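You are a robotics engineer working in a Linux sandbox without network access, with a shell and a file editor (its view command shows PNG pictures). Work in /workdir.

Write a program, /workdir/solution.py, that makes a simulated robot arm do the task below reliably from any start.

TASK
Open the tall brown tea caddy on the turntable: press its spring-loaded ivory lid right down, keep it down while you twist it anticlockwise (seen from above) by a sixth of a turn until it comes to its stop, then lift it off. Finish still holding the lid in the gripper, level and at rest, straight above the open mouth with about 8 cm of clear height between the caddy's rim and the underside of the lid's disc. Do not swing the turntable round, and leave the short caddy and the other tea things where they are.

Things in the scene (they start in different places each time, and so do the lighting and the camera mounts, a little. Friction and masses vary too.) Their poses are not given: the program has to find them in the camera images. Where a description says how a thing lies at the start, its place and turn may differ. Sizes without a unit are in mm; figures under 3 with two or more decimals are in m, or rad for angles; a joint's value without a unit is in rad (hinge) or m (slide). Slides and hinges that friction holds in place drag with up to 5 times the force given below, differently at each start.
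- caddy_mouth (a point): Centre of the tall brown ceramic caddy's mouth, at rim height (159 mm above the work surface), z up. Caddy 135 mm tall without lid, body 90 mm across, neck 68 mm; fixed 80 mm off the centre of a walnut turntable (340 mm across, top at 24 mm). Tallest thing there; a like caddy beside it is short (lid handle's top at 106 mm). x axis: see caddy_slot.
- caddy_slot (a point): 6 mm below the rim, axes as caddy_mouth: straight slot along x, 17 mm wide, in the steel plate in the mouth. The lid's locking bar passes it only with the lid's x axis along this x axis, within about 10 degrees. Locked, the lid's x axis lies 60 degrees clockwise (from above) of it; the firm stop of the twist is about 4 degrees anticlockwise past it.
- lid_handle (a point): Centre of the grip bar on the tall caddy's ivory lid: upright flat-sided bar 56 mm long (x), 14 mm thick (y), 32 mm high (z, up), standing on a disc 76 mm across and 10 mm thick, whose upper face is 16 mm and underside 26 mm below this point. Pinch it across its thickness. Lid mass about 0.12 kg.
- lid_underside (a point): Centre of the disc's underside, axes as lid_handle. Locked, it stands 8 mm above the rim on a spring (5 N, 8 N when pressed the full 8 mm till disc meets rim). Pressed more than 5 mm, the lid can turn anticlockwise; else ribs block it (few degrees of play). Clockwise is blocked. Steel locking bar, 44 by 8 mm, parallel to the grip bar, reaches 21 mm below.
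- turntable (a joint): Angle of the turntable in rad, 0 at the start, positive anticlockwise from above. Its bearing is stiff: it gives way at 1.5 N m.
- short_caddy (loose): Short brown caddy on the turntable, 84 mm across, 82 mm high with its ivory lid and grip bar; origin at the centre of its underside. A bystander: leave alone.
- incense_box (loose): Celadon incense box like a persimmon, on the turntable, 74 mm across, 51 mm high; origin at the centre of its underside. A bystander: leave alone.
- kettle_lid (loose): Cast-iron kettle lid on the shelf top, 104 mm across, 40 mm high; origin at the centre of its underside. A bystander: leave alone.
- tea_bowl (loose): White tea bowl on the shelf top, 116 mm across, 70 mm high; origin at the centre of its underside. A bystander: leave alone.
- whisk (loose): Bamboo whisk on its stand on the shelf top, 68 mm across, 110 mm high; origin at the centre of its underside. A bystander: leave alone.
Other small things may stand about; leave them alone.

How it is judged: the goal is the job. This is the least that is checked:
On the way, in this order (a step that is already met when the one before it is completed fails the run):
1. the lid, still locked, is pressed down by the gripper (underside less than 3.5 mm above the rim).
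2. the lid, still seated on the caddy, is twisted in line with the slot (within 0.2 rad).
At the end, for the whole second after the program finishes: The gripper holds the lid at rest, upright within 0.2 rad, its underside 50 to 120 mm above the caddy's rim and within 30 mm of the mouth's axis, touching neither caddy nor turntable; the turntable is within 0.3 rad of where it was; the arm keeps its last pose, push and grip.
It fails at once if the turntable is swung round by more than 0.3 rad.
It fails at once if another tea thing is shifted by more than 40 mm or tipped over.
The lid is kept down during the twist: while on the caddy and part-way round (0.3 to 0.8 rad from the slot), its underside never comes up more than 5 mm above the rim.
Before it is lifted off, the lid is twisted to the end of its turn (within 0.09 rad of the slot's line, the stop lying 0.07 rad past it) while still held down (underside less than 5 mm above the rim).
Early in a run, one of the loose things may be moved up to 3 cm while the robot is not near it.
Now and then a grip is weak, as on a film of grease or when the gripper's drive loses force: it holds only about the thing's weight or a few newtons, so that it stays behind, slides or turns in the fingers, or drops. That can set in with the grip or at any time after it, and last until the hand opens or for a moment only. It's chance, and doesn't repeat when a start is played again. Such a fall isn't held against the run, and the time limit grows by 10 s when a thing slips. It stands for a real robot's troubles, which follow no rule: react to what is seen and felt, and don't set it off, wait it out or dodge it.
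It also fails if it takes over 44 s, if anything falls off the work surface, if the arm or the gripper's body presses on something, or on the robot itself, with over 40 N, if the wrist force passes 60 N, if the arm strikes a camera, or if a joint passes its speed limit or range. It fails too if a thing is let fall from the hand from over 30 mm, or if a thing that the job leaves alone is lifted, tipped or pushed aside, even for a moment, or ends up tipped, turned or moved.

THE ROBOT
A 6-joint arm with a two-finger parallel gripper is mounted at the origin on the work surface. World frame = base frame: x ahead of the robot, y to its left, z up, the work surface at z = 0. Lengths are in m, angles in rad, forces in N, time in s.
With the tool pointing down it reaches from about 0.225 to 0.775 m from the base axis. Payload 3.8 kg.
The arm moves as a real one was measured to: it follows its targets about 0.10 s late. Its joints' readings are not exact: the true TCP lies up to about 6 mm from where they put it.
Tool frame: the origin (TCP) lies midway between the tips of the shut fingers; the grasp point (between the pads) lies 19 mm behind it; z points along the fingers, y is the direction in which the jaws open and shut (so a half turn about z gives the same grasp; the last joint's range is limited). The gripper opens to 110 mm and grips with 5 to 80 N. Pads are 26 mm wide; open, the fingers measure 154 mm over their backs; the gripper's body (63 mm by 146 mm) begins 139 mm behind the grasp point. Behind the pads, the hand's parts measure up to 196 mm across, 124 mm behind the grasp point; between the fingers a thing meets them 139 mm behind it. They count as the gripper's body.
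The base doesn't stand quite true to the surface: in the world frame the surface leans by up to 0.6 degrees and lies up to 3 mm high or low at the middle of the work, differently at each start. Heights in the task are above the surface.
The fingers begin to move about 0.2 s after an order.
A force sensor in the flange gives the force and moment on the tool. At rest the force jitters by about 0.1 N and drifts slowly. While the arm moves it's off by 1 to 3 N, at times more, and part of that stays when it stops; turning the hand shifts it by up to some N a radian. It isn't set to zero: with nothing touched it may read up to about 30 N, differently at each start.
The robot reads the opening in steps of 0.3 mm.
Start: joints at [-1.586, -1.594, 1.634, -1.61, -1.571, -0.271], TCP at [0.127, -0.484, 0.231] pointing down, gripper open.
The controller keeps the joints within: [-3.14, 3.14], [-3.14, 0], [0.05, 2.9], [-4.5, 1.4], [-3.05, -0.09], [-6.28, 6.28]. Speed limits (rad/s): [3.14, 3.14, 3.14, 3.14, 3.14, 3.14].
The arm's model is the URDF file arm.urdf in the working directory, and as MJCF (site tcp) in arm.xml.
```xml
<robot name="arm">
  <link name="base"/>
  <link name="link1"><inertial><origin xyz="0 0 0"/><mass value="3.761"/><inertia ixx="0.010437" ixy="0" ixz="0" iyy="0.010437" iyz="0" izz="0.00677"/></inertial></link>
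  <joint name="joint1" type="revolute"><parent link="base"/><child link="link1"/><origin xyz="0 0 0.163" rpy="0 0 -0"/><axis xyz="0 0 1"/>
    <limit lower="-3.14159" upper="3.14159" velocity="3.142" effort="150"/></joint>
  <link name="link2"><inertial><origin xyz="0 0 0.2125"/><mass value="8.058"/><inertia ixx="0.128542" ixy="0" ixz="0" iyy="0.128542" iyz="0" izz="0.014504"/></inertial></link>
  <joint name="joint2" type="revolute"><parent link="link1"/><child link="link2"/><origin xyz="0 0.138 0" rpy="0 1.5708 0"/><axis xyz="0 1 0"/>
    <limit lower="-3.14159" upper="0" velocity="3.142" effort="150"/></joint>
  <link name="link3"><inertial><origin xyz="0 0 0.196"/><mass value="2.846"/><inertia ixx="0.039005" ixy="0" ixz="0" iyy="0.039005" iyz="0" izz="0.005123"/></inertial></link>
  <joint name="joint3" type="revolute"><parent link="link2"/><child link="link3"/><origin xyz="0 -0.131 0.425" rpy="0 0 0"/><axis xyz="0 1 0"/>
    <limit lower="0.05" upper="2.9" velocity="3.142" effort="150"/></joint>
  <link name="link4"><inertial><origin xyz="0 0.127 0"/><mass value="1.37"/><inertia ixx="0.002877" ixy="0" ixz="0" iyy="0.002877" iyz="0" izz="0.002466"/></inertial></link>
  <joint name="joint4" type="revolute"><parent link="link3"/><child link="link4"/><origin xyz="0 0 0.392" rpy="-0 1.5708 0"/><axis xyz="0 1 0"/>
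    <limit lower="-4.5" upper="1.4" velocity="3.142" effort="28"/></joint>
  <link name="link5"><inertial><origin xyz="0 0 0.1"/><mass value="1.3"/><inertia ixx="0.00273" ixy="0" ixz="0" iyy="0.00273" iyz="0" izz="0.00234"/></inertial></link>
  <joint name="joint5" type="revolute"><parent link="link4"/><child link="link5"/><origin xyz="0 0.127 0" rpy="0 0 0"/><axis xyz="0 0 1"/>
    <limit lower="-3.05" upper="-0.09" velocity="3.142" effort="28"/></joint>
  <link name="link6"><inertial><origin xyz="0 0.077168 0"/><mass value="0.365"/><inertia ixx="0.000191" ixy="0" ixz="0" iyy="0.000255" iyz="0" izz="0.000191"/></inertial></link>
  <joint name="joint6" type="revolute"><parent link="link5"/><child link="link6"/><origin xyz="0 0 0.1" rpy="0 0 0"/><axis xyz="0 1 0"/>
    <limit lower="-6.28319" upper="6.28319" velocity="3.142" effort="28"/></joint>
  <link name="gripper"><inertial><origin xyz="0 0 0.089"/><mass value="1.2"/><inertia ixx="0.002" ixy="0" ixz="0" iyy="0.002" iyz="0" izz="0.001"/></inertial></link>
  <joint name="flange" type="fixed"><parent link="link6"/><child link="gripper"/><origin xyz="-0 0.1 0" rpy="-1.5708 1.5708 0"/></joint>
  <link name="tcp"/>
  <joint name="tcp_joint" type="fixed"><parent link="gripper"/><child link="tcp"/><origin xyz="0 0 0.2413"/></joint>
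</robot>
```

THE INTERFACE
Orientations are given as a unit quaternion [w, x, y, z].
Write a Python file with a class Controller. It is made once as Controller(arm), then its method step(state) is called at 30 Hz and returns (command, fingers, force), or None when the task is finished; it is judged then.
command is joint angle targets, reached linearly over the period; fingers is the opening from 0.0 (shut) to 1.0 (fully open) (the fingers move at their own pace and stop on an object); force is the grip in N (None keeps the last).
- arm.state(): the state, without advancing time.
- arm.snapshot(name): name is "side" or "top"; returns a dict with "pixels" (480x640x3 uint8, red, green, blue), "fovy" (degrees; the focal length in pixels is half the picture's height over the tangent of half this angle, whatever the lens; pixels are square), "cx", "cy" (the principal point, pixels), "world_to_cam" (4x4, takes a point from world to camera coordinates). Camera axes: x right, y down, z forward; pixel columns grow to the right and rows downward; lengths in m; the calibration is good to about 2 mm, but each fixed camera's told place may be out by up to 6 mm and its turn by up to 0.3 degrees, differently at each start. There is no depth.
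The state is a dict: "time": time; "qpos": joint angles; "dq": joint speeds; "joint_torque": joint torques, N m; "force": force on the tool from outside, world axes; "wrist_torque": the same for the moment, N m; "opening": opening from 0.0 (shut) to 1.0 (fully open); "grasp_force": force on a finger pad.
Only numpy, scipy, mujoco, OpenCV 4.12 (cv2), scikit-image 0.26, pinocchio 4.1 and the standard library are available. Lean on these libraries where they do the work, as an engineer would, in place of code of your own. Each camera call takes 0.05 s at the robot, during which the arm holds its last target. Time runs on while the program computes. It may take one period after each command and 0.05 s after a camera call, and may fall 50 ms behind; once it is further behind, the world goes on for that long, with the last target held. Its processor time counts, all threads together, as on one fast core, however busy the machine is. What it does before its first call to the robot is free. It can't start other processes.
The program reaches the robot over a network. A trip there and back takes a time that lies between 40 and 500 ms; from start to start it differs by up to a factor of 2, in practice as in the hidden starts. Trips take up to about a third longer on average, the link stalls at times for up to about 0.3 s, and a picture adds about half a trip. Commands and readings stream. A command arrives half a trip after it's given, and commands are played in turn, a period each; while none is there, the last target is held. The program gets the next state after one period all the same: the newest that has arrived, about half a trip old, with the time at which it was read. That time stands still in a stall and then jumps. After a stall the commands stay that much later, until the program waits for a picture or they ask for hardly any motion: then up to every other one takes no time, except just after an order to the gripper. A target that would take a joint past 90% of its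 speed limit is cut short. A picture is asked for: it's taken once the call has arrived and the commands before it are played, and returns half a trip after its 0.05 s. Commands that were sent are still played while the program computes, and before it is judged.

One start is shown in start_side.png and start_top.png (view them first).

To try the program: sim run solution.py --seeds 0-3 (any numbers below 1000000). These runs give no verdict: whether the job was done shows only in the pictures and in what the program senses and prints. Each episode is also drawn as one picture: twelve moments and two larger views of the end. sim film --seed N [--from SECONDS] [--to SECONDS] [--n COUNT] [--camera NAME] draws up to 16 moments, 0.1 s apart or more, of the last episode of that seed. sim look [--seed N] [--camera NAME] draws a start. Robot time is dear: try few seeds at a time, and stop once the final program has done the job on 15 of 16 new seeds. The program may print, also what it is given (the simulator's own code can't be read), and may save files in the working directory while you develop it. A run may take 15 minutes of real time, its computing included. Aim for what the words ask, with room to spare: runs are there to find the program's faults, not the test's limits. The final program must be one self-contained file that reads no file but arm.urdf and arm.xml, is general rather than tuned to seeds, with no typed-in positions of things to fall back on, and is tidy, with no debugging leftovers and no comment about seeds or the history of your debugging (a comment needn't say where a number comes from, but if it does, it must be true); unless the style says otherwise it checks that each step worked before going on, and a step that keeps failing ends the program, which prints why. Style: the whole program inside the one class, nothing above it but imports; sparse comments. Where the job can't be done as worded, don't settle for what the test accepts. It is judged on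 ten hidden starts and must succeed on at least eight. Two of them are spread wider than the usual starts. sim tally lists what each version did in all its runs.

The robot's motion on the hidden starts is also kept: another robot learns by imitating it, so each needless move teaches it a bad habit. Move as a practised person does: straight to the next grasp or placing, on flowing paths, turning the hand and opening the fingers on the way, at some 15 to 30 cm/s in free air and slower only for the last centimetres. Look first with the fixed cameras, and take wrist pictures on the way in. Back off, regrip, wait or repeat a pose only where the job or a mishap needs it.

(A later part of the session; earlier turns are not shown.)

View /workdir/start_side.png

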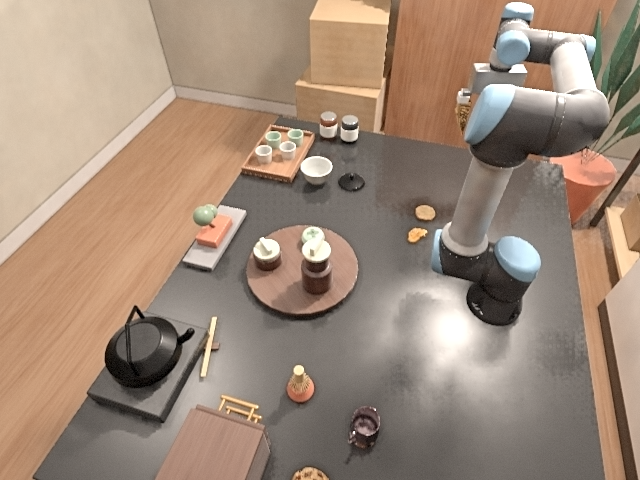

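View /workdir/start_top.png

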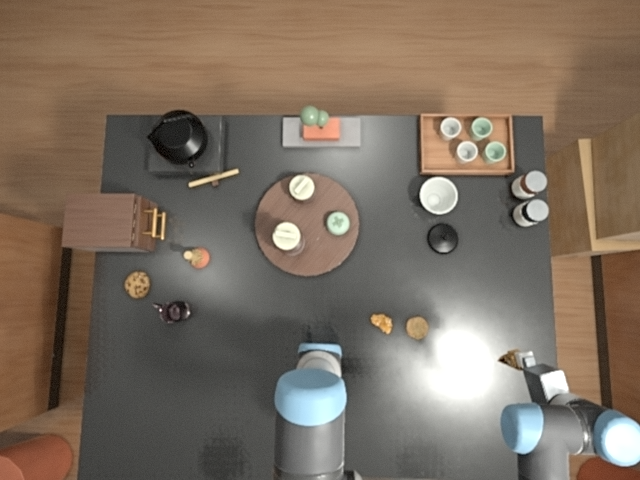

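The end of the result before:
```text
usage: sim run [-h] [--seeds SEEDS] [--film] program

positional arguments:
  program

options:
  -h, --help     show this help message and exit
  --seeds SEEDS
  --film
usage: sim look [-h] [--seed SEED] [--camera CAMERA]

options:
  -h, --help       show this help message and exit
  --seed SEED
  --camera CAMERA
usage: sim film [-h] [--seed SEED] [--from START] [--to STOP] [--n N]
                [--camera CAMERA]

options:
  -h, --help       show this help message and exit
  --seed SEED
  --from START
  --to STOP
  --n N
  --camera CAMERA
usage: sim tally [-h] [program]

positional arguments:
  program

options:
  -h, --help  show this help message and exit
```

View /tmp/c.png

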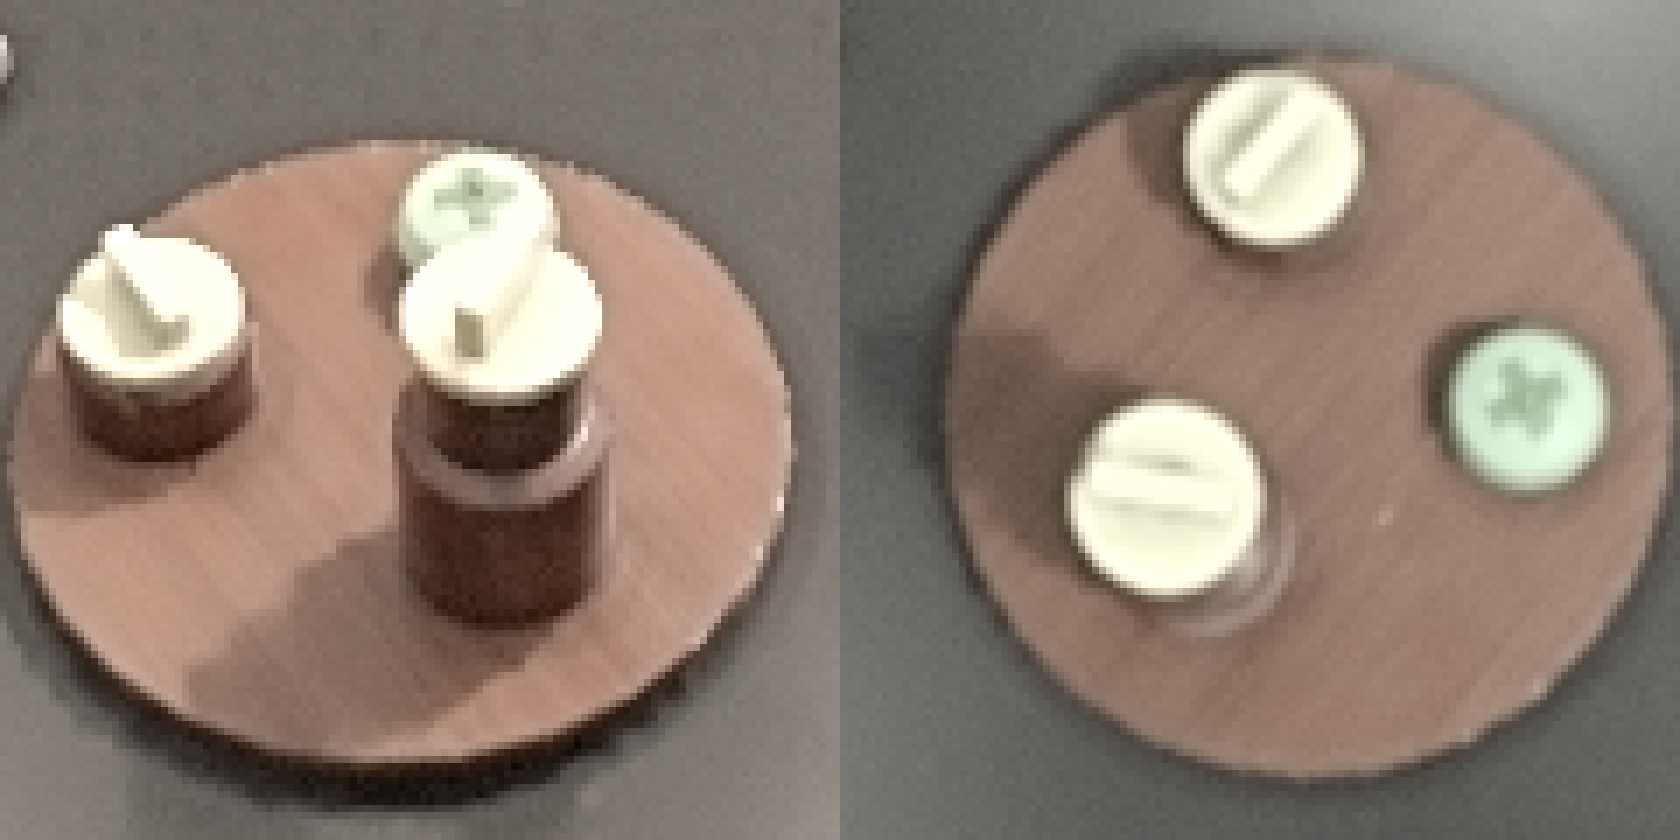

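```bash
cd /workdir; mkdir -p data; cat > capture.py <<'E'
import numpy as np, pickle, os, time
class Controller:
    def __init__(self, arm):
        self.arm=arm
        d={'s0':arm.state()}
        for n in ('top','side'):
            d[n]=arm.snapshot(n); print(n, arm.state()['time'])
        print(d['s0'])
        for n in ('top','side'): print({k:v for k,v in d[n].items() if k!='pixels'})
        pickle.dump(d,open(f'data/cap_{time.time_ns()}.pkl','wb'))
    def step(self,s): return None
E
time sim run capture.py --seeds 0-3; ls data pics; time sim look --seed 5
```

```text
seed 0: ran (1.53 s)
  peaks (forces smoothed over 0.04 s; joint_speed as a share of its limit): {'wrist_N': 0.03, 'joint_speed': 0.0}
  printed:
    top 0.1
    side 0.2167
    {'time': 0.0, 'qpos': array([-1.586304, -1.594296,  1.6338  , -1.610304, -1.5708  , -0.271308]), 'dq': array([ 0.00064638, -0.00033049, -0.00086884, -0.00061222, -0.00097929,
            0.00024386]), 'joint_torque': array([-6.84158071e-02, -2.31491192e+01, -2.46111700e+01, -2.86515432e+00,
            8.15574168e-04,  5.82357399e-03]), 'force': array([  3.49285208,   6.44155623, -10.77227402]), 'wrist_torque': array([ 0.21897192, -0.22389451, -0.06161187]), 'grasp_force': 0.0, 'opening': 1.0005520361990952}
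    {'fovy': 63.24954341698148, 'cx': 317.6420886824775, 'cy': 242.1966332259026, 'world_to_cam': array([[-0.00731658, -0.99996636, -0.00370864, -0.01236487],
           [-0.9882366 ,  0.00779721, -0.15273384,  0.53213928],
           [ 0.15275762,  0.00254753, -0.9882604 ,  1.19579236],
           [ 0.        ,  0.        ,  0.        ,  1.        ]])}
    {'fovy': 59.55352629832307, 'cx': 325.32878617647117, 'cy': 230.95634993775883, 'world_to_cam': array([[-0.94749137, -0.31953966,  0.01243039,  0.4840055 ],
           [-0.24465931,  0.69933116, -0.67162322,  0.22539954],
           [ 0.2059173 , -0.63939841, -0.74078859,  1.19820914],
           [ 0.        ,  0.        ,  0.        ,  1.        ]])}
seed 1: ran (1.53 s)
  peaks (forces smoothed over 0.04 s; joint_speed as a share of its limit): {'wrist_N': 0.02, 'joint_speed': 0.0}
  printed:
    top 0.0917
    side 0.2167
    {'time': 0.0, 'qpos': array([-1.586304, -1.594296,  1.6338  , -1.610304, -1.5708  , -0.271296]), 'dq': array([ 6.53657343e-04,  7.51623045e-05, -3.58141576e-04,  5.00987307e-05,
            9.55431607e-04,  9.59479306e-04]), 'joint_torque': array([ 2.25879420e-01, -2.34376784e+01, -2.45827700e+01, -2.84662141e+00,
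            3.78722548e-02,  1.36083793e-02]), 'force': array([ 0.88418896, -6.33464581, -2.78300336]), 'wrist_torque': array([-0.0675151 ,  0.00562595, -0.01531052]), 'grasp_force': 0.0, 'opening': 1.0005520361990952}
    {'fovy': 63.24954341698148, 'cx': 317.6420886824775, 'cy': 242.1966332259026, 'world_to_cam': array([[-1.99626434e-02, -9.99795382e-01, -3.26912777e-03,
             9.64690575e-03],
           [-9.87961149e-01,  2.02278545e-02, -1.53374060e-01,
             5.28740908e-01],
           [ 1.53408805e-01,  1.68019551e-04, -9.88162796e-01,
             1.21602673e+00],
           [ 0.00000000e+00,  0.00000000e+00,  0.00000000e+00,
             1.00000000e+00]])}
    {'fovy': 59.55352629832307, 'cx': 325.32878617647117, 'cy': 230.95634993775883, 'world_to_cam': array([[-0.95824595, -0.28588107, -0.00605973,  0.49392051],
           [-0.20836933,  0.71263321, -0.6698777 ,  0.19663354],
           [ 0.19582372, -0.64064493, -0.74244673,  1.2217769 ],
           [ 0.        ,  0.        ,  0.        ,  1.        ]])}
seed 2: ran (1.53 s)
  peaks (forces smoothed over 0.04 s; joint_speed as a share of its limit): {'wrist_N': 0.03, 'joint_speed': 0.0}
  printed:
    top 0.1
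    side 0.2167
    {'time': 0.0, 'qpos': array([-1.586292, -1.594296,  1.6338  , -1.610304, -1.5708  , -0.271296]), 'dq': array([ 0.00016321, -0.00024084,  0.00107929, -0.00018982,  0.00077109,
           -0.00072036]), 'joint_torque': array([-1.36986329e-01, -2.31205824e+01, -2.46161125e+01, -2.86928178e+00,
           -2.93582471e-03, -1.05843107e-02]), 'force': array([-0.26358067, -2.25462016, -9.29602911]), 'wrist_torque': array([-0.00277907,  0.14050783, -0.0322646 ]), 'grasp_force': 0.0, 'opening': 1.0005520361990952}
    {'fovy': 63.24954341698148, 'cx': 317.6420886824775, 'cy': 242.1966332259026, 'world_to_cam': array([[ 0.01441118, -0.99968979,  0.0203137 , -0.0248717 ],
           [-0.98720435, -0.01745196, -0.15850235,  0.53421009],
           [ 0.1588077 , -0.01776956, -0.98714961,  1.21636453],
           [ 0.        ,  0.        ,  0.        ,  1.        ]])}
    {'fovy': 59.55352629832307, 'cx': 325.32878617647117, 'cy': 230.95634993775883, 'world_to_cam': array([[-0.94712112, -0.32086607, -0.0025595 ,  0.49994094],
           [-0.23681684,  0.70436546, -0.66916895,  0.22624173],
           [ 0.21651643, -0.63317791, -0.74310589,  1.2298592 ],
           [ 0.        ,  0.        ,  0.        ,  1.        ]])}
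seed 3: ran (1.55 s)
  peaks (forces smoothed over 0.04 s; joint_speed as a share of its limit): {'wrist_N': 0.03, 'joint_speed': 0.0}
  printed:
    top 0.1
    side 0.225
    {'time': 0.0, 'qpos': array([-1.586304, -1.594296,  1.6338  , -1.610304, -1.5708  , -0.271296]), 'dq': array([-0.00027773,  0.00065434,  0.00092671, -0.00040926,  0.00057686,
           -0.00043117]), 'joint_torque': array([-2.77425600e-01, -2.33091954e+01, -2.46056843e+01, -2.84247736e+00,
           -1.75915889e-02, -2.10036215e-03]), 'force': array([3.09934755, 0.12172944, 0.55154585]), 'wrist_torque': array([-0.00340034, -0.03820637, -0.01808443]), 'grasp_force': 0.0, 'opening': 1.0005520361990952}
    {'fovy': 63.24954341698148, 'cx': 317.6420886824775, 'cy': 242.1966332259026, 'world_to_cam': array([[ 2.33307481e-02, -9.99679181e-01, -9.85958514e-03,
            -7.08360606e-04],
           [-9.90323726e-01, -2.17606217e-02, -1.37059815e-01,
             5.09647939e-01],
           [ 1.36801293e-01,  1.29618891e-02, -9.90513703e-01,
             1.22539486e+00],
           [ 0.00000000e+00,  0.00000000e+00,  0.00000000e+00,
             1.00000000e+00]])}
    {'fovy': 59.55352629832307, 'cx': 325.32878617647117, 'cy': 230.95634993775883, 'world_to_cam': array([[-0.95095129, -0.30932933, -0.00264608,  0.47162816],
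           [-0.22001619,  0.6823451 , -0.6971356 ,  0.22687947],
           [ 0.21745003, -0.66235982, -0.71693442,  1.20587793],
           [ 0.        ,  0.        ,  0.        ,  1.        ]])}
4 run
data:
cap_1799212889053625437.pkl
cap_1799212889060818352.pkl
cap_1799212889081652927.pkl
cap_1799212889296272811.pkl

pics:
picture: /workdir/pics/look_1.png

real	0m5.315s
user	0m0.034s
sys	0m0.004s

real	0m2.401s
user	0m0.034s
sys	0m0.004s
```

View /workdir/pics/look_1.png

```bash
cd /workdir; sed -i '/print/{/for n in (.top.,.side.): print/d;/print(d\[/d;s/; print.*//}' capture.py; sim run capture.py --seeds 4-15 | grep -c ran; cat > mont.py <<'E'
import pickle,glob,cv2,numpy as np
F=sorted(glob.glob('data/cap*'))
for n in ('top','side'):
    T=[]
    for f in F:
        d=pickle.load(open(f,'rb'))[n]; im=d['pixels'][:,:,::-1]
        x,y=(320,215) if n=='top' else (305,255)
        T.append(cv2.resize(im[y-85:y+85,x-110:x+110],None,fx=2,fy=2,interpolation=cv2.INTER_CUBIC))
    cv2.imwrite(f'/tmp/m_{n}.png',np.vstack([np.hstack(T[i:i+4]) for i in range(0,16,4)]))
E
python mont.py
```

View /tmp/m_top.png

View /tmp/m_side.png

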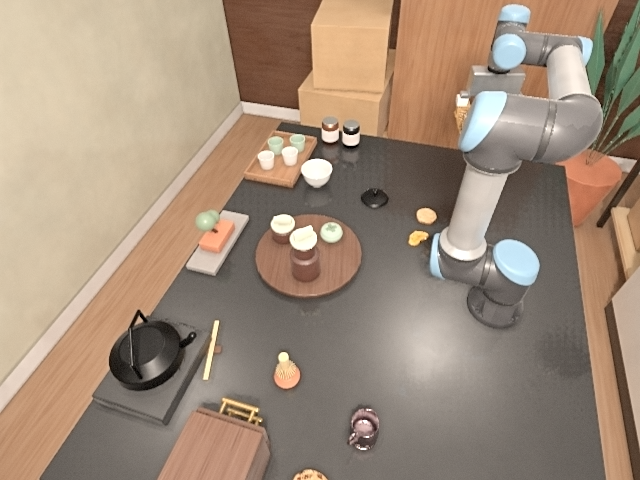

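```text
12
```

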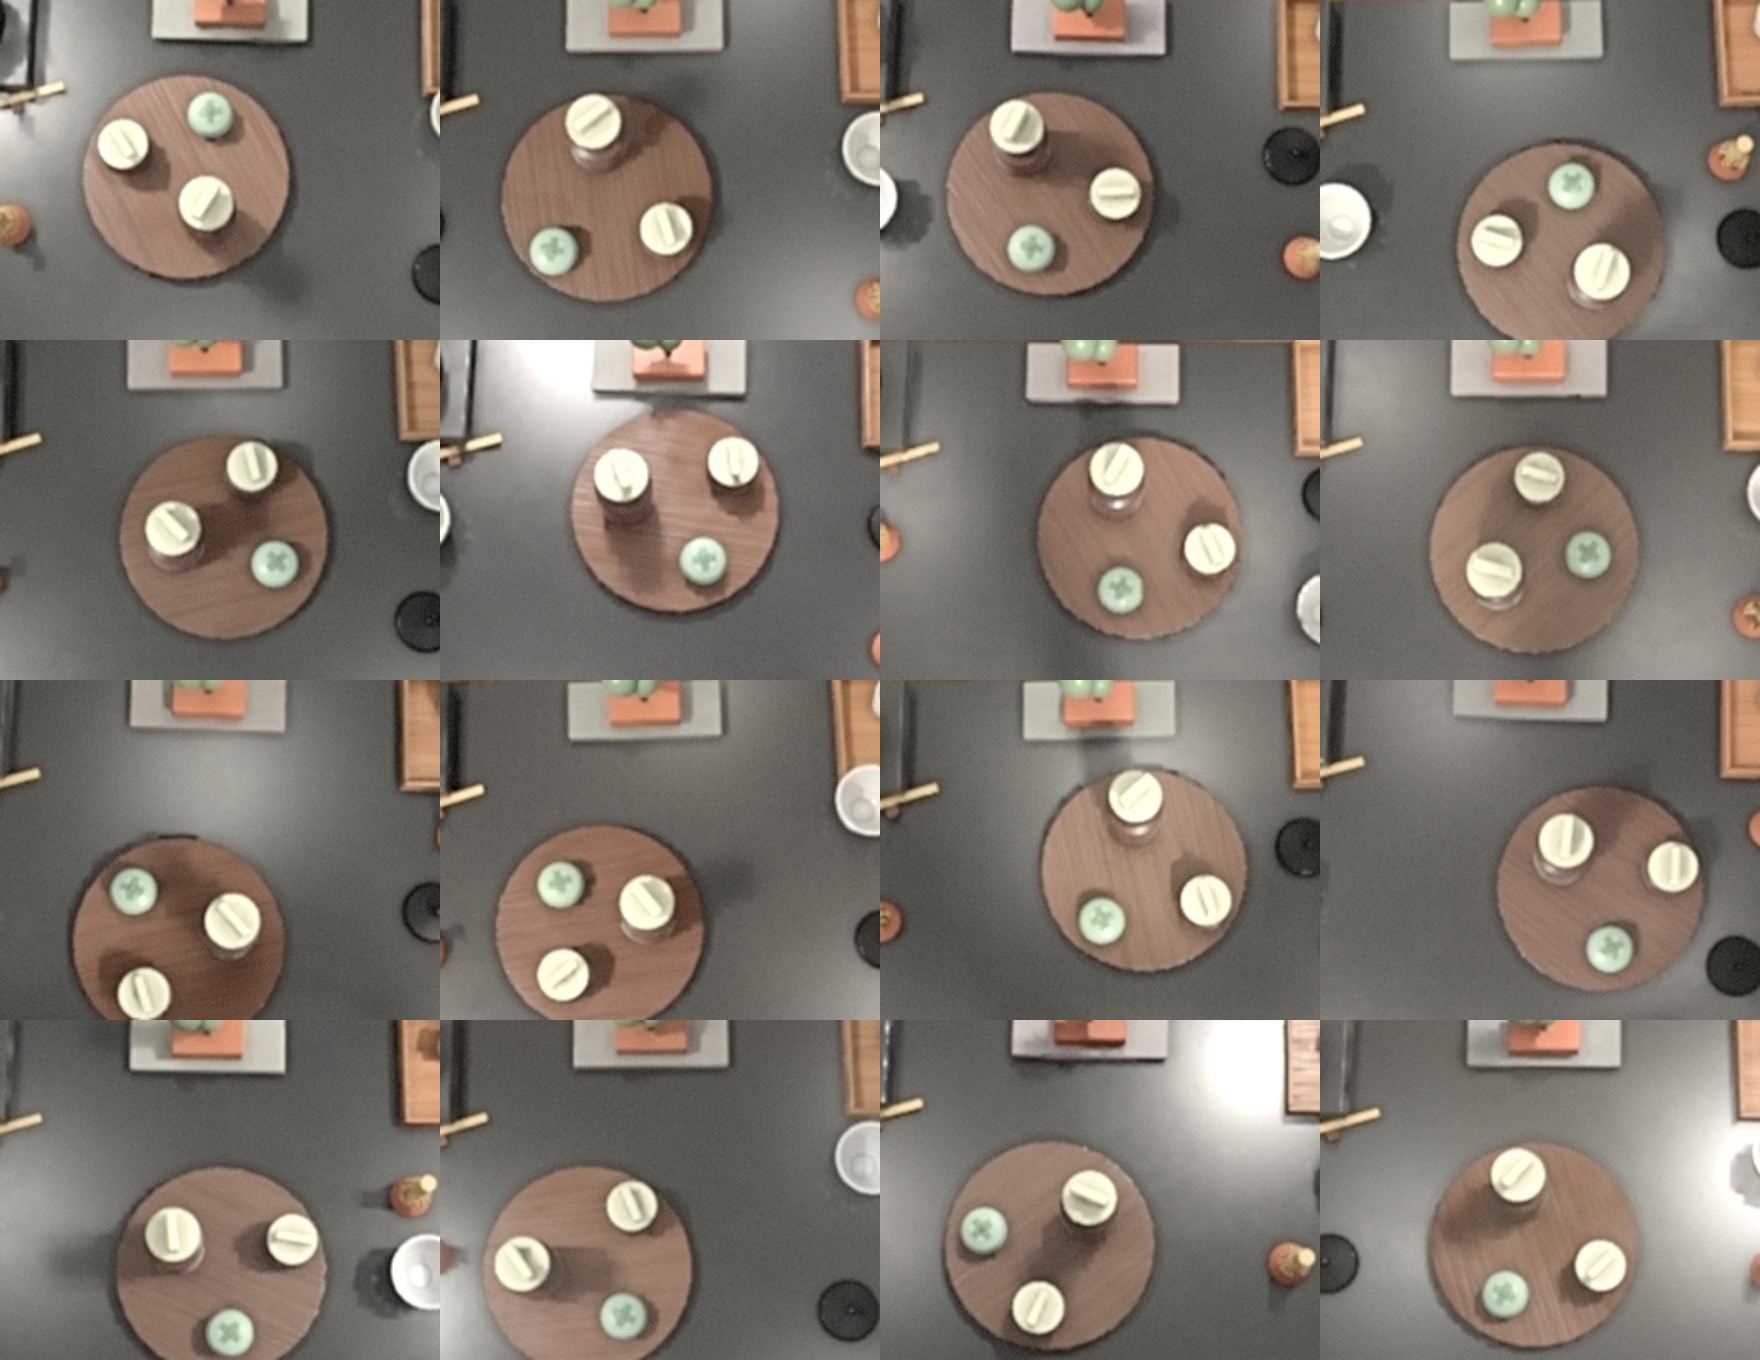

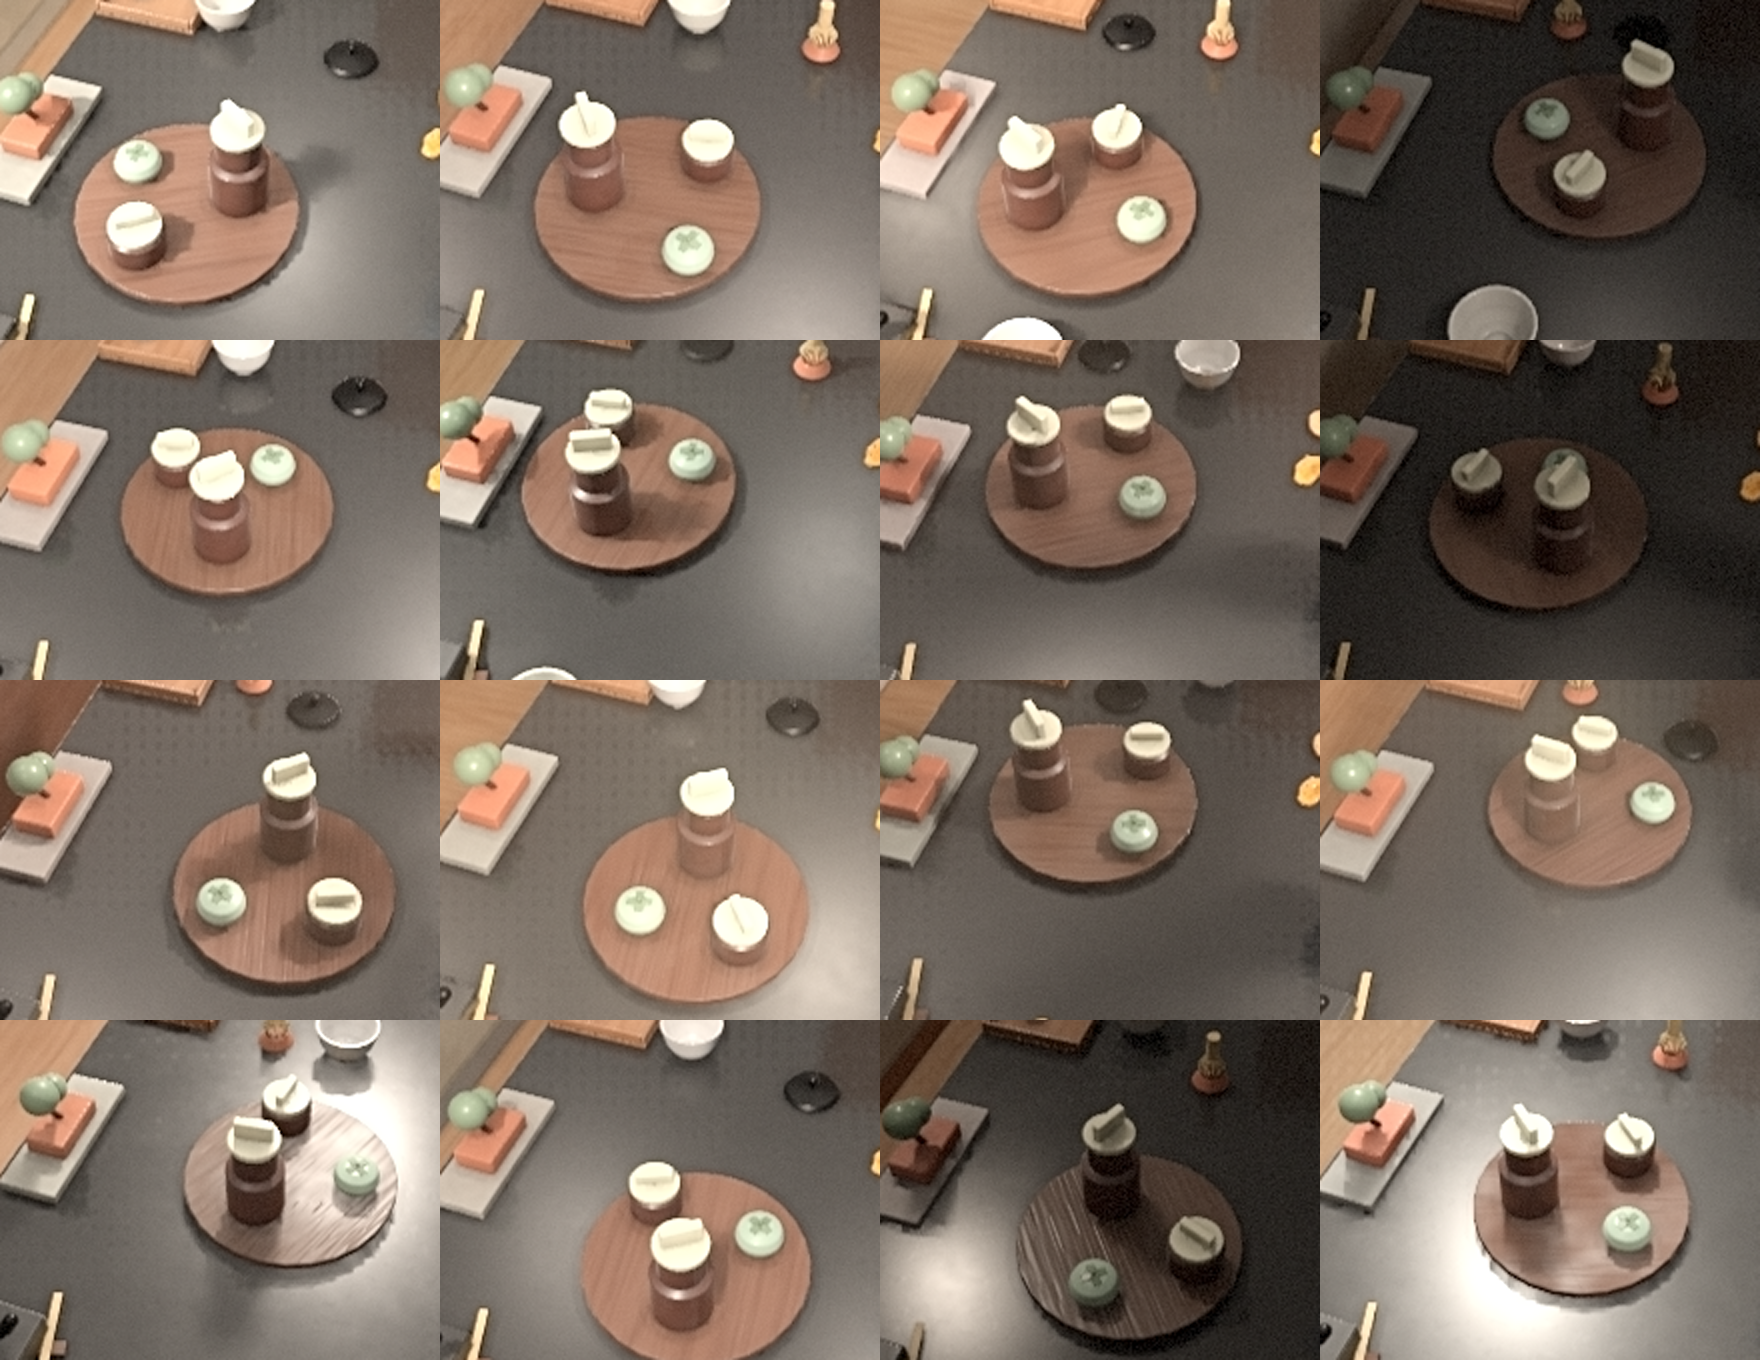

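```bash
cd /workdir; cat > vis.py <<'E'
import cv2, numpy as np
from scipy.optimize import least_squares
from scipy.spatial.transform import Rotation
class V:
    RIM=0.159; DISC_R=0.038; DISC_T=0.010; BAR=(0.056,0.014,0.032); SPRING=0.008
    @staticmethod
    def project(shot, pts):
        m = shot["world_to_cam"]
        c = pts @ m[:3, :3].T + m[:3, 3]
        f = 0.5 * shot["pixels"].shape[0] / np.tan(np.radians(shot["fovy"]) / 2)
        return f * c[..., :2] / c[..., 2:] + [shot["cx"] - 0.5, shot["cy"] - 0.5]

    def disc_map(self, shot, xs, ys, z):
        step = xs[1] - xs[0]
        src = np.float32([[0, 0], [100, 0], [100, 100], [0, 100]])
        dst = self.project(shot, np.c_[src * step + [xs[0], ys[0]], np.full(4, z)])
        warp = cv2.getPerspectiveTransform(src, np.float32(dst))
        img = cv2.warpPerspective(shot["pixels"], warp, (len(xs), len(ys)), flags=cv2.INTER_LINEAR | cv2.WARP_INVERSE_MAP, borderMode=cv2.BORDER_REPLICATE).astype(np.float32)
        lum = cv2.GaussianBlur(np.log(img[..., 1] + 10), (0, 0), 0.8)
        gx, gy = cv2.Sobel(lum, -1, 1, 0) / 8, cv2.Sobel(lum, -1, 0, 1) / 8
        norm = np.hypot(gx, gy) + 0.04
        n = int(self.DISC_R / step) + 4
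        u, v = np.meshgrid(*[np.arange(-n, n + 1, dtype=np.float32)] * 2)
        r = np.hypot(u, v) + 1e-6
        ring = np.exp(-0.5 * ((r - self.DISC_R / step) / 0.6) ** 2)
        ring /= ring.sum()
        edge = -cv2.filter2D(gx / norm, -1, ring * u / r) - cv2.filter2D(gy / norm, -1, ring * v / r)
        inner = np.float32(r < 0.8 * self.DISC_R / step)
        return edge, cv2.filter2D(img, -1, inner / inner.sum())
E
cat > t1.py <<'E'
import pickle,glob,time
from vis import *
from skimage.feature import peak_local_max
v=V()
for f in sorted(glob.glob('data/cap*')):
    d=pickle.load(open(f,'rb')); t=time.process_time()
    xs=np.arange(.15,.85,.003); ys=np.arange(-.55,.55,.003)
    et,ct=v.disc_map(d['top'],xs,ys,.173); es,cs=v.disc_map(d['side'],xs,ys,.173)
    esd=cv2.dilate(es,cv2.getStructuringElement(cv2.MORPH_ELLIPSE,(15,15)))
    print(f[-10:],round(time.process_time()-t,3))
    for j,i in peak_local_max(et,min_distance=10,num_peaks=4):
        w=es[j-7:j+8,i-7:i+8]; a,b=np.unravel_index(w.argmax(),w.shape)
        print('   %.3f %.3f top %.2f side %.2f'%(xs[i],ys[j],et[j,i],esd[j,i]),ct[j,i].round(),cs[j+a-7,i+b-7].round(),(b-7)*3,(a-7)*3)
E
python t1.py
```

```text
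625437.pkl 0.079
   0.522 0.023 top 0.82 side 0.71 [227. 226. 200.] [252. 251. 237.] 0 6
   0.606 0.146 top 0.82 side 0.03 [248. 248. 223.] [231. 235. 213.] 21 -21
   0.357 0.512 top 0.68 side 0.13 [210. 169. 118.] [135. 128. 121.] -21 -15
   0.804 0.440 top 0.61 side 0.27 [172. 171. 165.] [70. 66. 62.] -21 18
818352.pkl 0.068
   0.504 -0.031 top 0.86 side 0.06 [237. 234. 207.] [104.  97.  91.] -9 -6
   0.663 0.071 top 0.84 side 0.77 [238. 235. 206.] [253. 251. 227.] -12 6
   0.474 0.128 top 0.56 side 0.03 [199. 215. 190.] [169. 124. 101.] 21 21
   0.747 -0.505 top 0.49 side 0.26 [159. 169. 144.] [210. 159. 120.] -21 -6
652927.pkl 0.067
   0.561 -0.043 top 0.87 side 0.06 [237. 233. 205.] [111. 102.  93.] 12 -21
   0.657 0.104 top 0.83 side 0.73 [217. 213. 187.] [252. 251. 229.] 0 9
   0.477 0.077 top 0.51 side 0.27 [192. 207. 183.] [180. 131. 106.] -9 18
   0.759 -0.418 top 0.47 side 0.18 [194. 183. 173.] [209. 203. 170.] -9 21
272811.pkl 0.062
   0.438 -0.094 top 0.83 side 0.76 [247. 245. 217.] [134. 126. 105.] 3 -9
   0.486 0.053 top 0.82 side 0.28 [241. 240. 213.] [73. 57. 47.] -9 15
   0.741 -0.493 top 0.55 side 0.20 [169. 179. 153.] [77. 55. 39.] -21 -21
   0.564 -0.055 top 0.53 side 0.10 [205. 221. 195.] [33. 28. 25.] -3 -6
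584086.pkl 0.06
   0.642 -0.067 top 0.87 side 0.11 [222. 220. 194.] [98. 92. 86.] 15 -21
   0.555 0.047 top 0.84 side 0.74 [226. 225. 197.] [254. 253. 231.] 0 3
   0.501 -0.097 top 0.53 side 0.09 [185. 203. 180.] [103.  97.  91.] 21 -3
   0.630 -0.370 top 0.45 side 0.15 [230. 230. 221.] [106.  95.  87.] -21 18
161259.pkl 0.065
   0.660 -0.103 top 0.85 side 0.17 [250. 249. 228.] [102.  96.  89.] 21 3
   0.636 0.059 top 0.79 side 0.75 [249. 249. 229.] [215. 209. 180.] 6 3
   0.351 0.512 top 0.65 side 0.10 [177. 140.  96.] [102.  98.  92.] -15 -21
   0.807 0.443 top 0.53 side 0.51 [85. 84. 82.] [114. 109. 103.] -15 12
487099.pkl 0.065
   0.537 -0.163 top 0.84 side 0.20 [251. 250. 225.] [89. 81. 73.] 12 -3
   0.654 -0.028 top 0.83 side 0.74 [248. 246. 220.] [208. 196. 166.] 3 6
   0.354 0.515 top 0.68 side 0.08 [231. 185. 129.] [139. 130. 121.] 9 -21
   0.741 -0.517 top 0.55 side 0.17 [172. 178. 150.] [140. 107.  79.] -9 -6
032949.pkl 0.058
   0.645 -0.022 top 0.83 side 0.11 [218. 214. 187.] [32. 29. 26.] 18 -6
   0.507 0.041 top 0.82 side 0.76 [231. 228. 198.] [124. 114.  94.] 3 3
   0.357 0.512 top 0.72 side 0.20 [226. 182. 127.] [63. 58. 53.] 3 -12
   0.753 -0.517 top 0.59 side 0.27 [174. 181. 153.] [63. 46. 31.] -21 -9
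384270.pkl 0.072
   0.381 0.077 top 0.88 side 0.14 [230. 227. 198.] [152. 123. 103.] 9 21
   0.486 -0.046 top 0.86 side 0.74 [239. 237. 208.] [224. 216. 186.] -3 -6
   0.750 -0.517 top 0.61 side 0.22 [154. 162. 137.] [148. 109.  81.] 18 -21
   0.747 -0.430 top 0.53 side 0.39 [199. 188. 175.] [183. 182. 155.] -18 15
620544.pkl 0.067
   0.522 0.005 top 0.84 side 0.72 [237. 234. 204.] [254. 254. 230.] -6 15
   0.420 0.125 top 0.83 side 0.16 [247. 245. 216.] [185. 137. 111.] -3 -21
   0.552 0.128 top 0.54 side 0.23 [201. 215. 187.] [180. 131. 106.] 3 6
   0.180 0.023 top 0.48 side 0.17 [167. 172. 170.] [151. 150. 146.] -9 21
564869.pkl 0.068
   0.510 -0.154 top 0.84 side 0.21 [250. 249. 221.] [99. 91. 81.] -6 21
   0.666 -0.055 top 0.81 side 0.76 [246. 245. 220.] [211. 198. 169.] 12 3
   0.738 -0.511 top 0.64 side 0.24 [180. 187. 157.] [147. 110.  82.] 0 -18
   0.741 -0.430 top 0.59 side 0.31 [225. 214. 198.] [161. 159. 133.] -6 21
601760.pkl 0.057
   0.552 -0.220 top 0.85 side 0.12 [237. 233. 205.] [168. 132. 105.] 21 -6
   0.585 -0.061 top 0.83 side 0.70 [234. 231. 204.] [244. 234. 201.] 0 9
   0.747 -0.505 top 0.51 side 0.24 [161. 170. 146.] [175. 135. 103.] -12 -6
   0.747 -0.427 top 0.47 side 0.14 [205. 193. 182.] [135. 124. 105.] -3 3
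272523.pkl 0.059
   0.516 -0.121 top 0.84 side 0.24 [241. 239. 213.] [208. 198. 188.] -6 3
   0.522 0.050 top 0.83 side 0.69 [227. 225. 199.] [192. 182. 157.] 3 -3
   0.756 -0.322 top 0.47 side 0.31 [218. 166. 128.] [203. 189. 173.] -9 0
   0.756 -0.418 top 0.46 side 0.28 [198. 189. 179.] [169. 171. 144.] -9 15
579702.pkl 0.063
   0.567 0.029 top 0.84 side 0.08 [225. 223. 197.] [113. 107. 100.] 12 -3
   0.483 0.188 top 0.81 side 0.81 [224. 222. 196.] [248. 243. 213.] -9 -3
   0.765 -0.418 top 0.47 side 0.16 [188. 179. 169.] [187. 179. 149.] -21 21
   0.765 -0.502 top 0.45 side 0.19 [147. 157. 135.] [175. 138. 107.] -15 -18
275331.pkl 0.061
   0.396 0.068 top 0.86 side 0.24 [237. 233. 206.] [86. 71. 59.] -3 21
   0.555 -0.001 top 0.83 side 0.77 [218. 215. 189.] [105.  97.  79.] 6 -3
   0.783 0.389 top 0.49 side 0.10 [61. 60. 57.] [50. 46. 42.] 6 12
   0.750 -0.427 top 0.47 side 0.34 [204. 195. 185.] [77. 78. 62.] -18 21
264497.pkl 0.062
   0.597 0.035 top 0.82 side 0.69 [246. 244. 216.] [232. 229. 213.] -3 3
   0.468 -0.085 top 0.81 side 0.09 [249. 248. 222.] [139. 133. 125.] -3 -9
   0.426 0.050 top 0.43 side -0.08 [197. 212. 187.] [110.  88.  75.] -12 -18
   0.780 0.389 top 0.42 side 0.10 [77. 73. 69.] [100.  95.  89.] 3 9
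```

```bash
cd /workdir; cat >> vis.py <<'E'

    def lid_candidates(self, top, side):
        step, slack = 0.003, 9
        xs, ys = np.arange(0.15, 0.85, step), np.arange(-0.55, 0.55, step)
        z = self.RIM + self.SPRING + 0.6 * self.DISC_T
        maps = []
        for shot in (top, side):
            edge, rgb = self.disc_map(shot, xs, ys, z)
            ivory = rgb[..., 1] < 1.04 * rgb[..., 0]
            maps.append(edge * np.where(ivory & (rgb[..., 1] > 0.88 * rgb[..., 0]), 1, 0.5))
        out=[]
        from skimage.feature import peak_local_max
        for j, i in peak_local_max(maps[0], min_distance=slack+1, num_peaks=4):
            near = maps[1][j - slack:j + slack + 1, i - slack:i + slack + 1]
            b, a = np.unravel_index(near.argmax(), near.shape)
            out.append((min(maps[0][j, i], near.max()), np.array([[xs[i], ys[j]], [xs[i + a - slack], ys[j + b - slack]]])))
        return sorted(out, key=lambda c: -c[0])

    def lid_faces(self):
        a = np.linspace(0, 2 * np.pi, 32, endpoint=False)
        ring = self.DISC_R * np.c_[np.cos(a), np.sin(a), 0 * a]
        x, y, h = self.BAR[0] / 2, self.BAR[1] / 2, self.BAR[2]
        foot = np.array([[x, y, 0], [-x, y, 0], [-x, -y, 0], [x, -y, 0]])
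        return np.vstack([ring - [0, 0, self.DISC_T], ring, foot, foot + [0, 0, h]])

    def fitter(self, shot, centre):
        """Returns residual(pos, rot)"""
        half, fine = 24, 4
        size = 2 * half
        corner = np.round(self.project(shot, centre + [0, 0, 0.005])).astype(int) - half
        patch = cv2.getRectSubPix(shot["pixels"], (size, size), tuple(corner + half - 0.5)).astype(np.float32)
        data = np.log(patch[..., 1] + 20)
        verts = self.lid_faces()
        m = shot["world_to_cam"]
        eye = -m[:3, :3].T @ m[:3, 3]
        v, u = np.mgrid[:size, :size] - (half - 0.5)
        hull = cv2.convexHull(np.int32(np.vstack([self.project(shot, centre + verts @ Rotation.from_euler('z', a).as_matrix().T) for a in (0, .8, 1.6, 2.4)]) - corner + .5))
        keep = cv2.dilate(cv2.fillConvexPoly(np.zeros((size, size), np.uint8), hull, 1), np.ones((3,3),np.uint8), iterations=3) > 0
        ang = np.arctan2(v, u)[keep]
        n = 10
        sectors = np.maximum(0, 1 - np.abs((ang[:, None] / (2 * np.pi) * n - np.arange(n) + n / 2) % n - n / 2))
        u, v, data = u[keep] / half, v[keep] / half, data[keep]
        normals = np.array([[0, 1, 0], [-1, 0, 0], [0, -1, 0], [1, 0, 0]])
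        def residual(pos, rot, show=False):
            px = self.project(shot, pos + verts @ rot.T) - corner
            px = np.int32(np.round(((px + 0.5) * fine - 0.5) * 16))
            polys = [cv2.convexHull(px[:64]), px[32:64]]
            for k, nrm in enumerate(normals):
                idx = [64 + k, 64 + (k + 1) % 4, 68 + (k + 1) % 4, 68 + k]
                if (eye - pos - rot @ verts[idx[0]]) @ (rot @ nrm) > 0:
                    polys.append(px[idx])
            polys.append(px[68:])
            label = np.zeros((size * fine,) * 2, np.uint8)
            for k, p in enumerate(polys):
                cv2.fillConvexPoly(label, p, k + 1, cv2.LINE_8, 4)
            cover = []
            for k in range(len(polys) + 1):
                c = cv2.resize(cv2.compare(label, k, cv2.CMP_EQ), (size, size), interpolation=cv2.INTER_AREA)
                cover.append(cv2.GaussianBlur(np.float32(c) / 255, (5, 5), 0.6)[keep])
            basis = np.column_stack([cover[0][:, None] * sectors, *cover[1:], cover[2] * u, cover[2] * v])
            coef = np.linalg.solve(basis.T @ basis + 1e-3 * np.eye(basis.shape[1]), basis.T @ data)
            if show:
                o = np.zeros((size, size)); o[keep] = basis @ coef
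                return patch, np.exp(o) - 20
            return basis @ coef - data
        return residual
E
cat > t2.py <<'E'
import pickle,glob,time
from vis import *
v=V(); T=[]
rz=lambda a:Rotation.from_euler('z',a).as_matrix()
for f in sorted(glob.glob('data/cap*')):
    d=pickle.load(open(f,'rb')); t=time.process_time()
    c=v.lid_candidates(d['top'],d['side'])
    out=[];row=[]
    for n,xy in zip(('top','side'),c[0][1]):
        p=np.r_[xy,.177]; R=v.fitter(d[n],p)
        A=np.arange(0,np.pi,np.pi/18); cs=np.array([np.sum(R(p,rz(a))**2) for a in A])
        x=np.r_[xy,A[cs.argmin()]]
        F=lambda x:R(np.r_[x[:2],.177],rz(x[2]))
        h=np.array([.0007,.0007,.04])
        for it in range(4):
            J=np.array([(F(x+e)-F(x-e))/2 for e in np.diag(h)]).T
            x=x-h*np.linalg.lstsq(J,F(x),rcond=None)[0]
        out.append(np.r_[x[:2]*1e3,np.degrees(x[2]),np.std(F(x))*100,cs.min()/np.median(cs)])
        a,b=R(np.r_[x[:2],.177],rz(x[2]),True)
        row+=[a[...,::-1],np.dstack([b]*3)]
    T.append(cv2.resize(np.hstack(row).clip(0,255).astype(np.uint8),None,fx=4,fy=4,interpolation=cv2.INTER_NEAREST))
    print(round(time.process_time()-t,3),np.round([k[0] for k in c[:2]],2),*np.round(out,2),np.round(out[0]-out[1],1)[:3])
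cv2.imwrite('/tmp/f.png',np.vstack([np.hstack(T[i:i+2]) for i in range(0,16,2)]))
E
OMP_NUM_THREADS=1 python t2.py
```

View /tmp/f.png

```text
0.171 [0.71 0.63] [520.88  22.41 149.99   8.11   0.76] [5.2088e+02 2.7960e+01 1.4732e+02 9.7500e+00 4.8000e-01] [ 0.  -5.6  2.7]
0.143 [0.77 0.25] [663.64  71.25 128.     8.53   0.77] [6.5212e+02 7.6020e+01 1.2814e+02 7.8700e+00 2.9000e-01] [11.5 -4.8 -0.1]
0.15 [0.73 0.36] [658.08 103.38 157.07  10.31   0.76] [6.5784e+02 1.1177e+02 1.5141e+02 5.8300e+00 3.3000e-01] [ 0.2 -8.4  5.7]
0.141 [0.76 0.49] [438.6  -95.44 122.37   7.42   0.97] [ 4.4006e+02 -9.9930e+01  1.5972e+02  1.7260e+01  3.9000e-01] [ -1.5   4.5 -37.4]
0.128 [0.74 0.45] [554.4   46.44  37.53   9.04   0.86] [554.35  51.3   44.32  13.24   0.71] [ 0.1 -4.9 -6.8]
0.141 [0.75 0.51] [634.71  59.25  21.46   6.8    0.87] [638.64  63.72  21.93  15.57   0.85] [-3.9 -4.5 -0.5]
0.137 [0.74 0.2 ] [655.96 -26.83  32.06   8.06   0.96] [ 6.5731e+02 -1.9300e+01  1.5142e+02  1.1080e+01  4.3000e-01] [  -1.4   -7.5 -119.4]
0.137 [0.76 0.45] [507.83  40.59  73.31   6.69   0.92] [509.93  42.64  71.24  16.54   0.77] [-2.1 -2.   2.1]
0.134 [0.74 0.42] [487.49 -46.13  40.55  10.01   0.94] [ 4.8257e+02 -4.8800e+01  4.4780e+01  8.6600e+00  4.5000e-01] [ 4.9  2.7 -4.2]
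0.141 [0.72 0.3 ] [523.13   3.43  47.89   8.8    0.96] [5.1471e+02 1.8820e+01 4.0520e+01 6.5000e+00 3.8000e-01] [  8.4 -15.4   7.4]
0.138 [0.76 0.43] [667.4  -54.84 125.97   7.66   0.92] [ 6.7840e+02 -5.1890e+01  1.3332e+02  9.0500e+00  2.7000e-01] [-11.   -2.9  -7.4]
0.133 [0.7  0.27] [586.12 -62.88 120.76   9.08   0.95] [583.46 -48.73  -6.53  10.98   0.63] [  2.7 -14.2 127.3]
0.131 [0.69 0.32] [522.17  50.31   8.17   7.     0.8 ] [523.04  52.51 183.52  21.98   0.91] [  -0.9   -2.2 -175.4]
0.12 [0.81 0.44] [482.74 187.68  33.44   9.13   0.77] [475.14 186.87  34.87   7.64   0.59] [ 7.6  0.8 -1.4]
0.118 [0.77 0.37] [ 5.5605e+02 -4.0000e-02  6.7770e+01  8.8900e+00  6.3000e-01] [ 5.6003e+02 -2.5000e+00  6.8460e+01  1.5410e+01  4.1000e-01] [-4.   2.5 -0.7]
0.128 [0.69 0.18] [598.39  35.42 134.09   5.63   0.8 ] [592.64  41.26 133.99  10.09   0.69] [ 5.7 -5.8  0.1]
```

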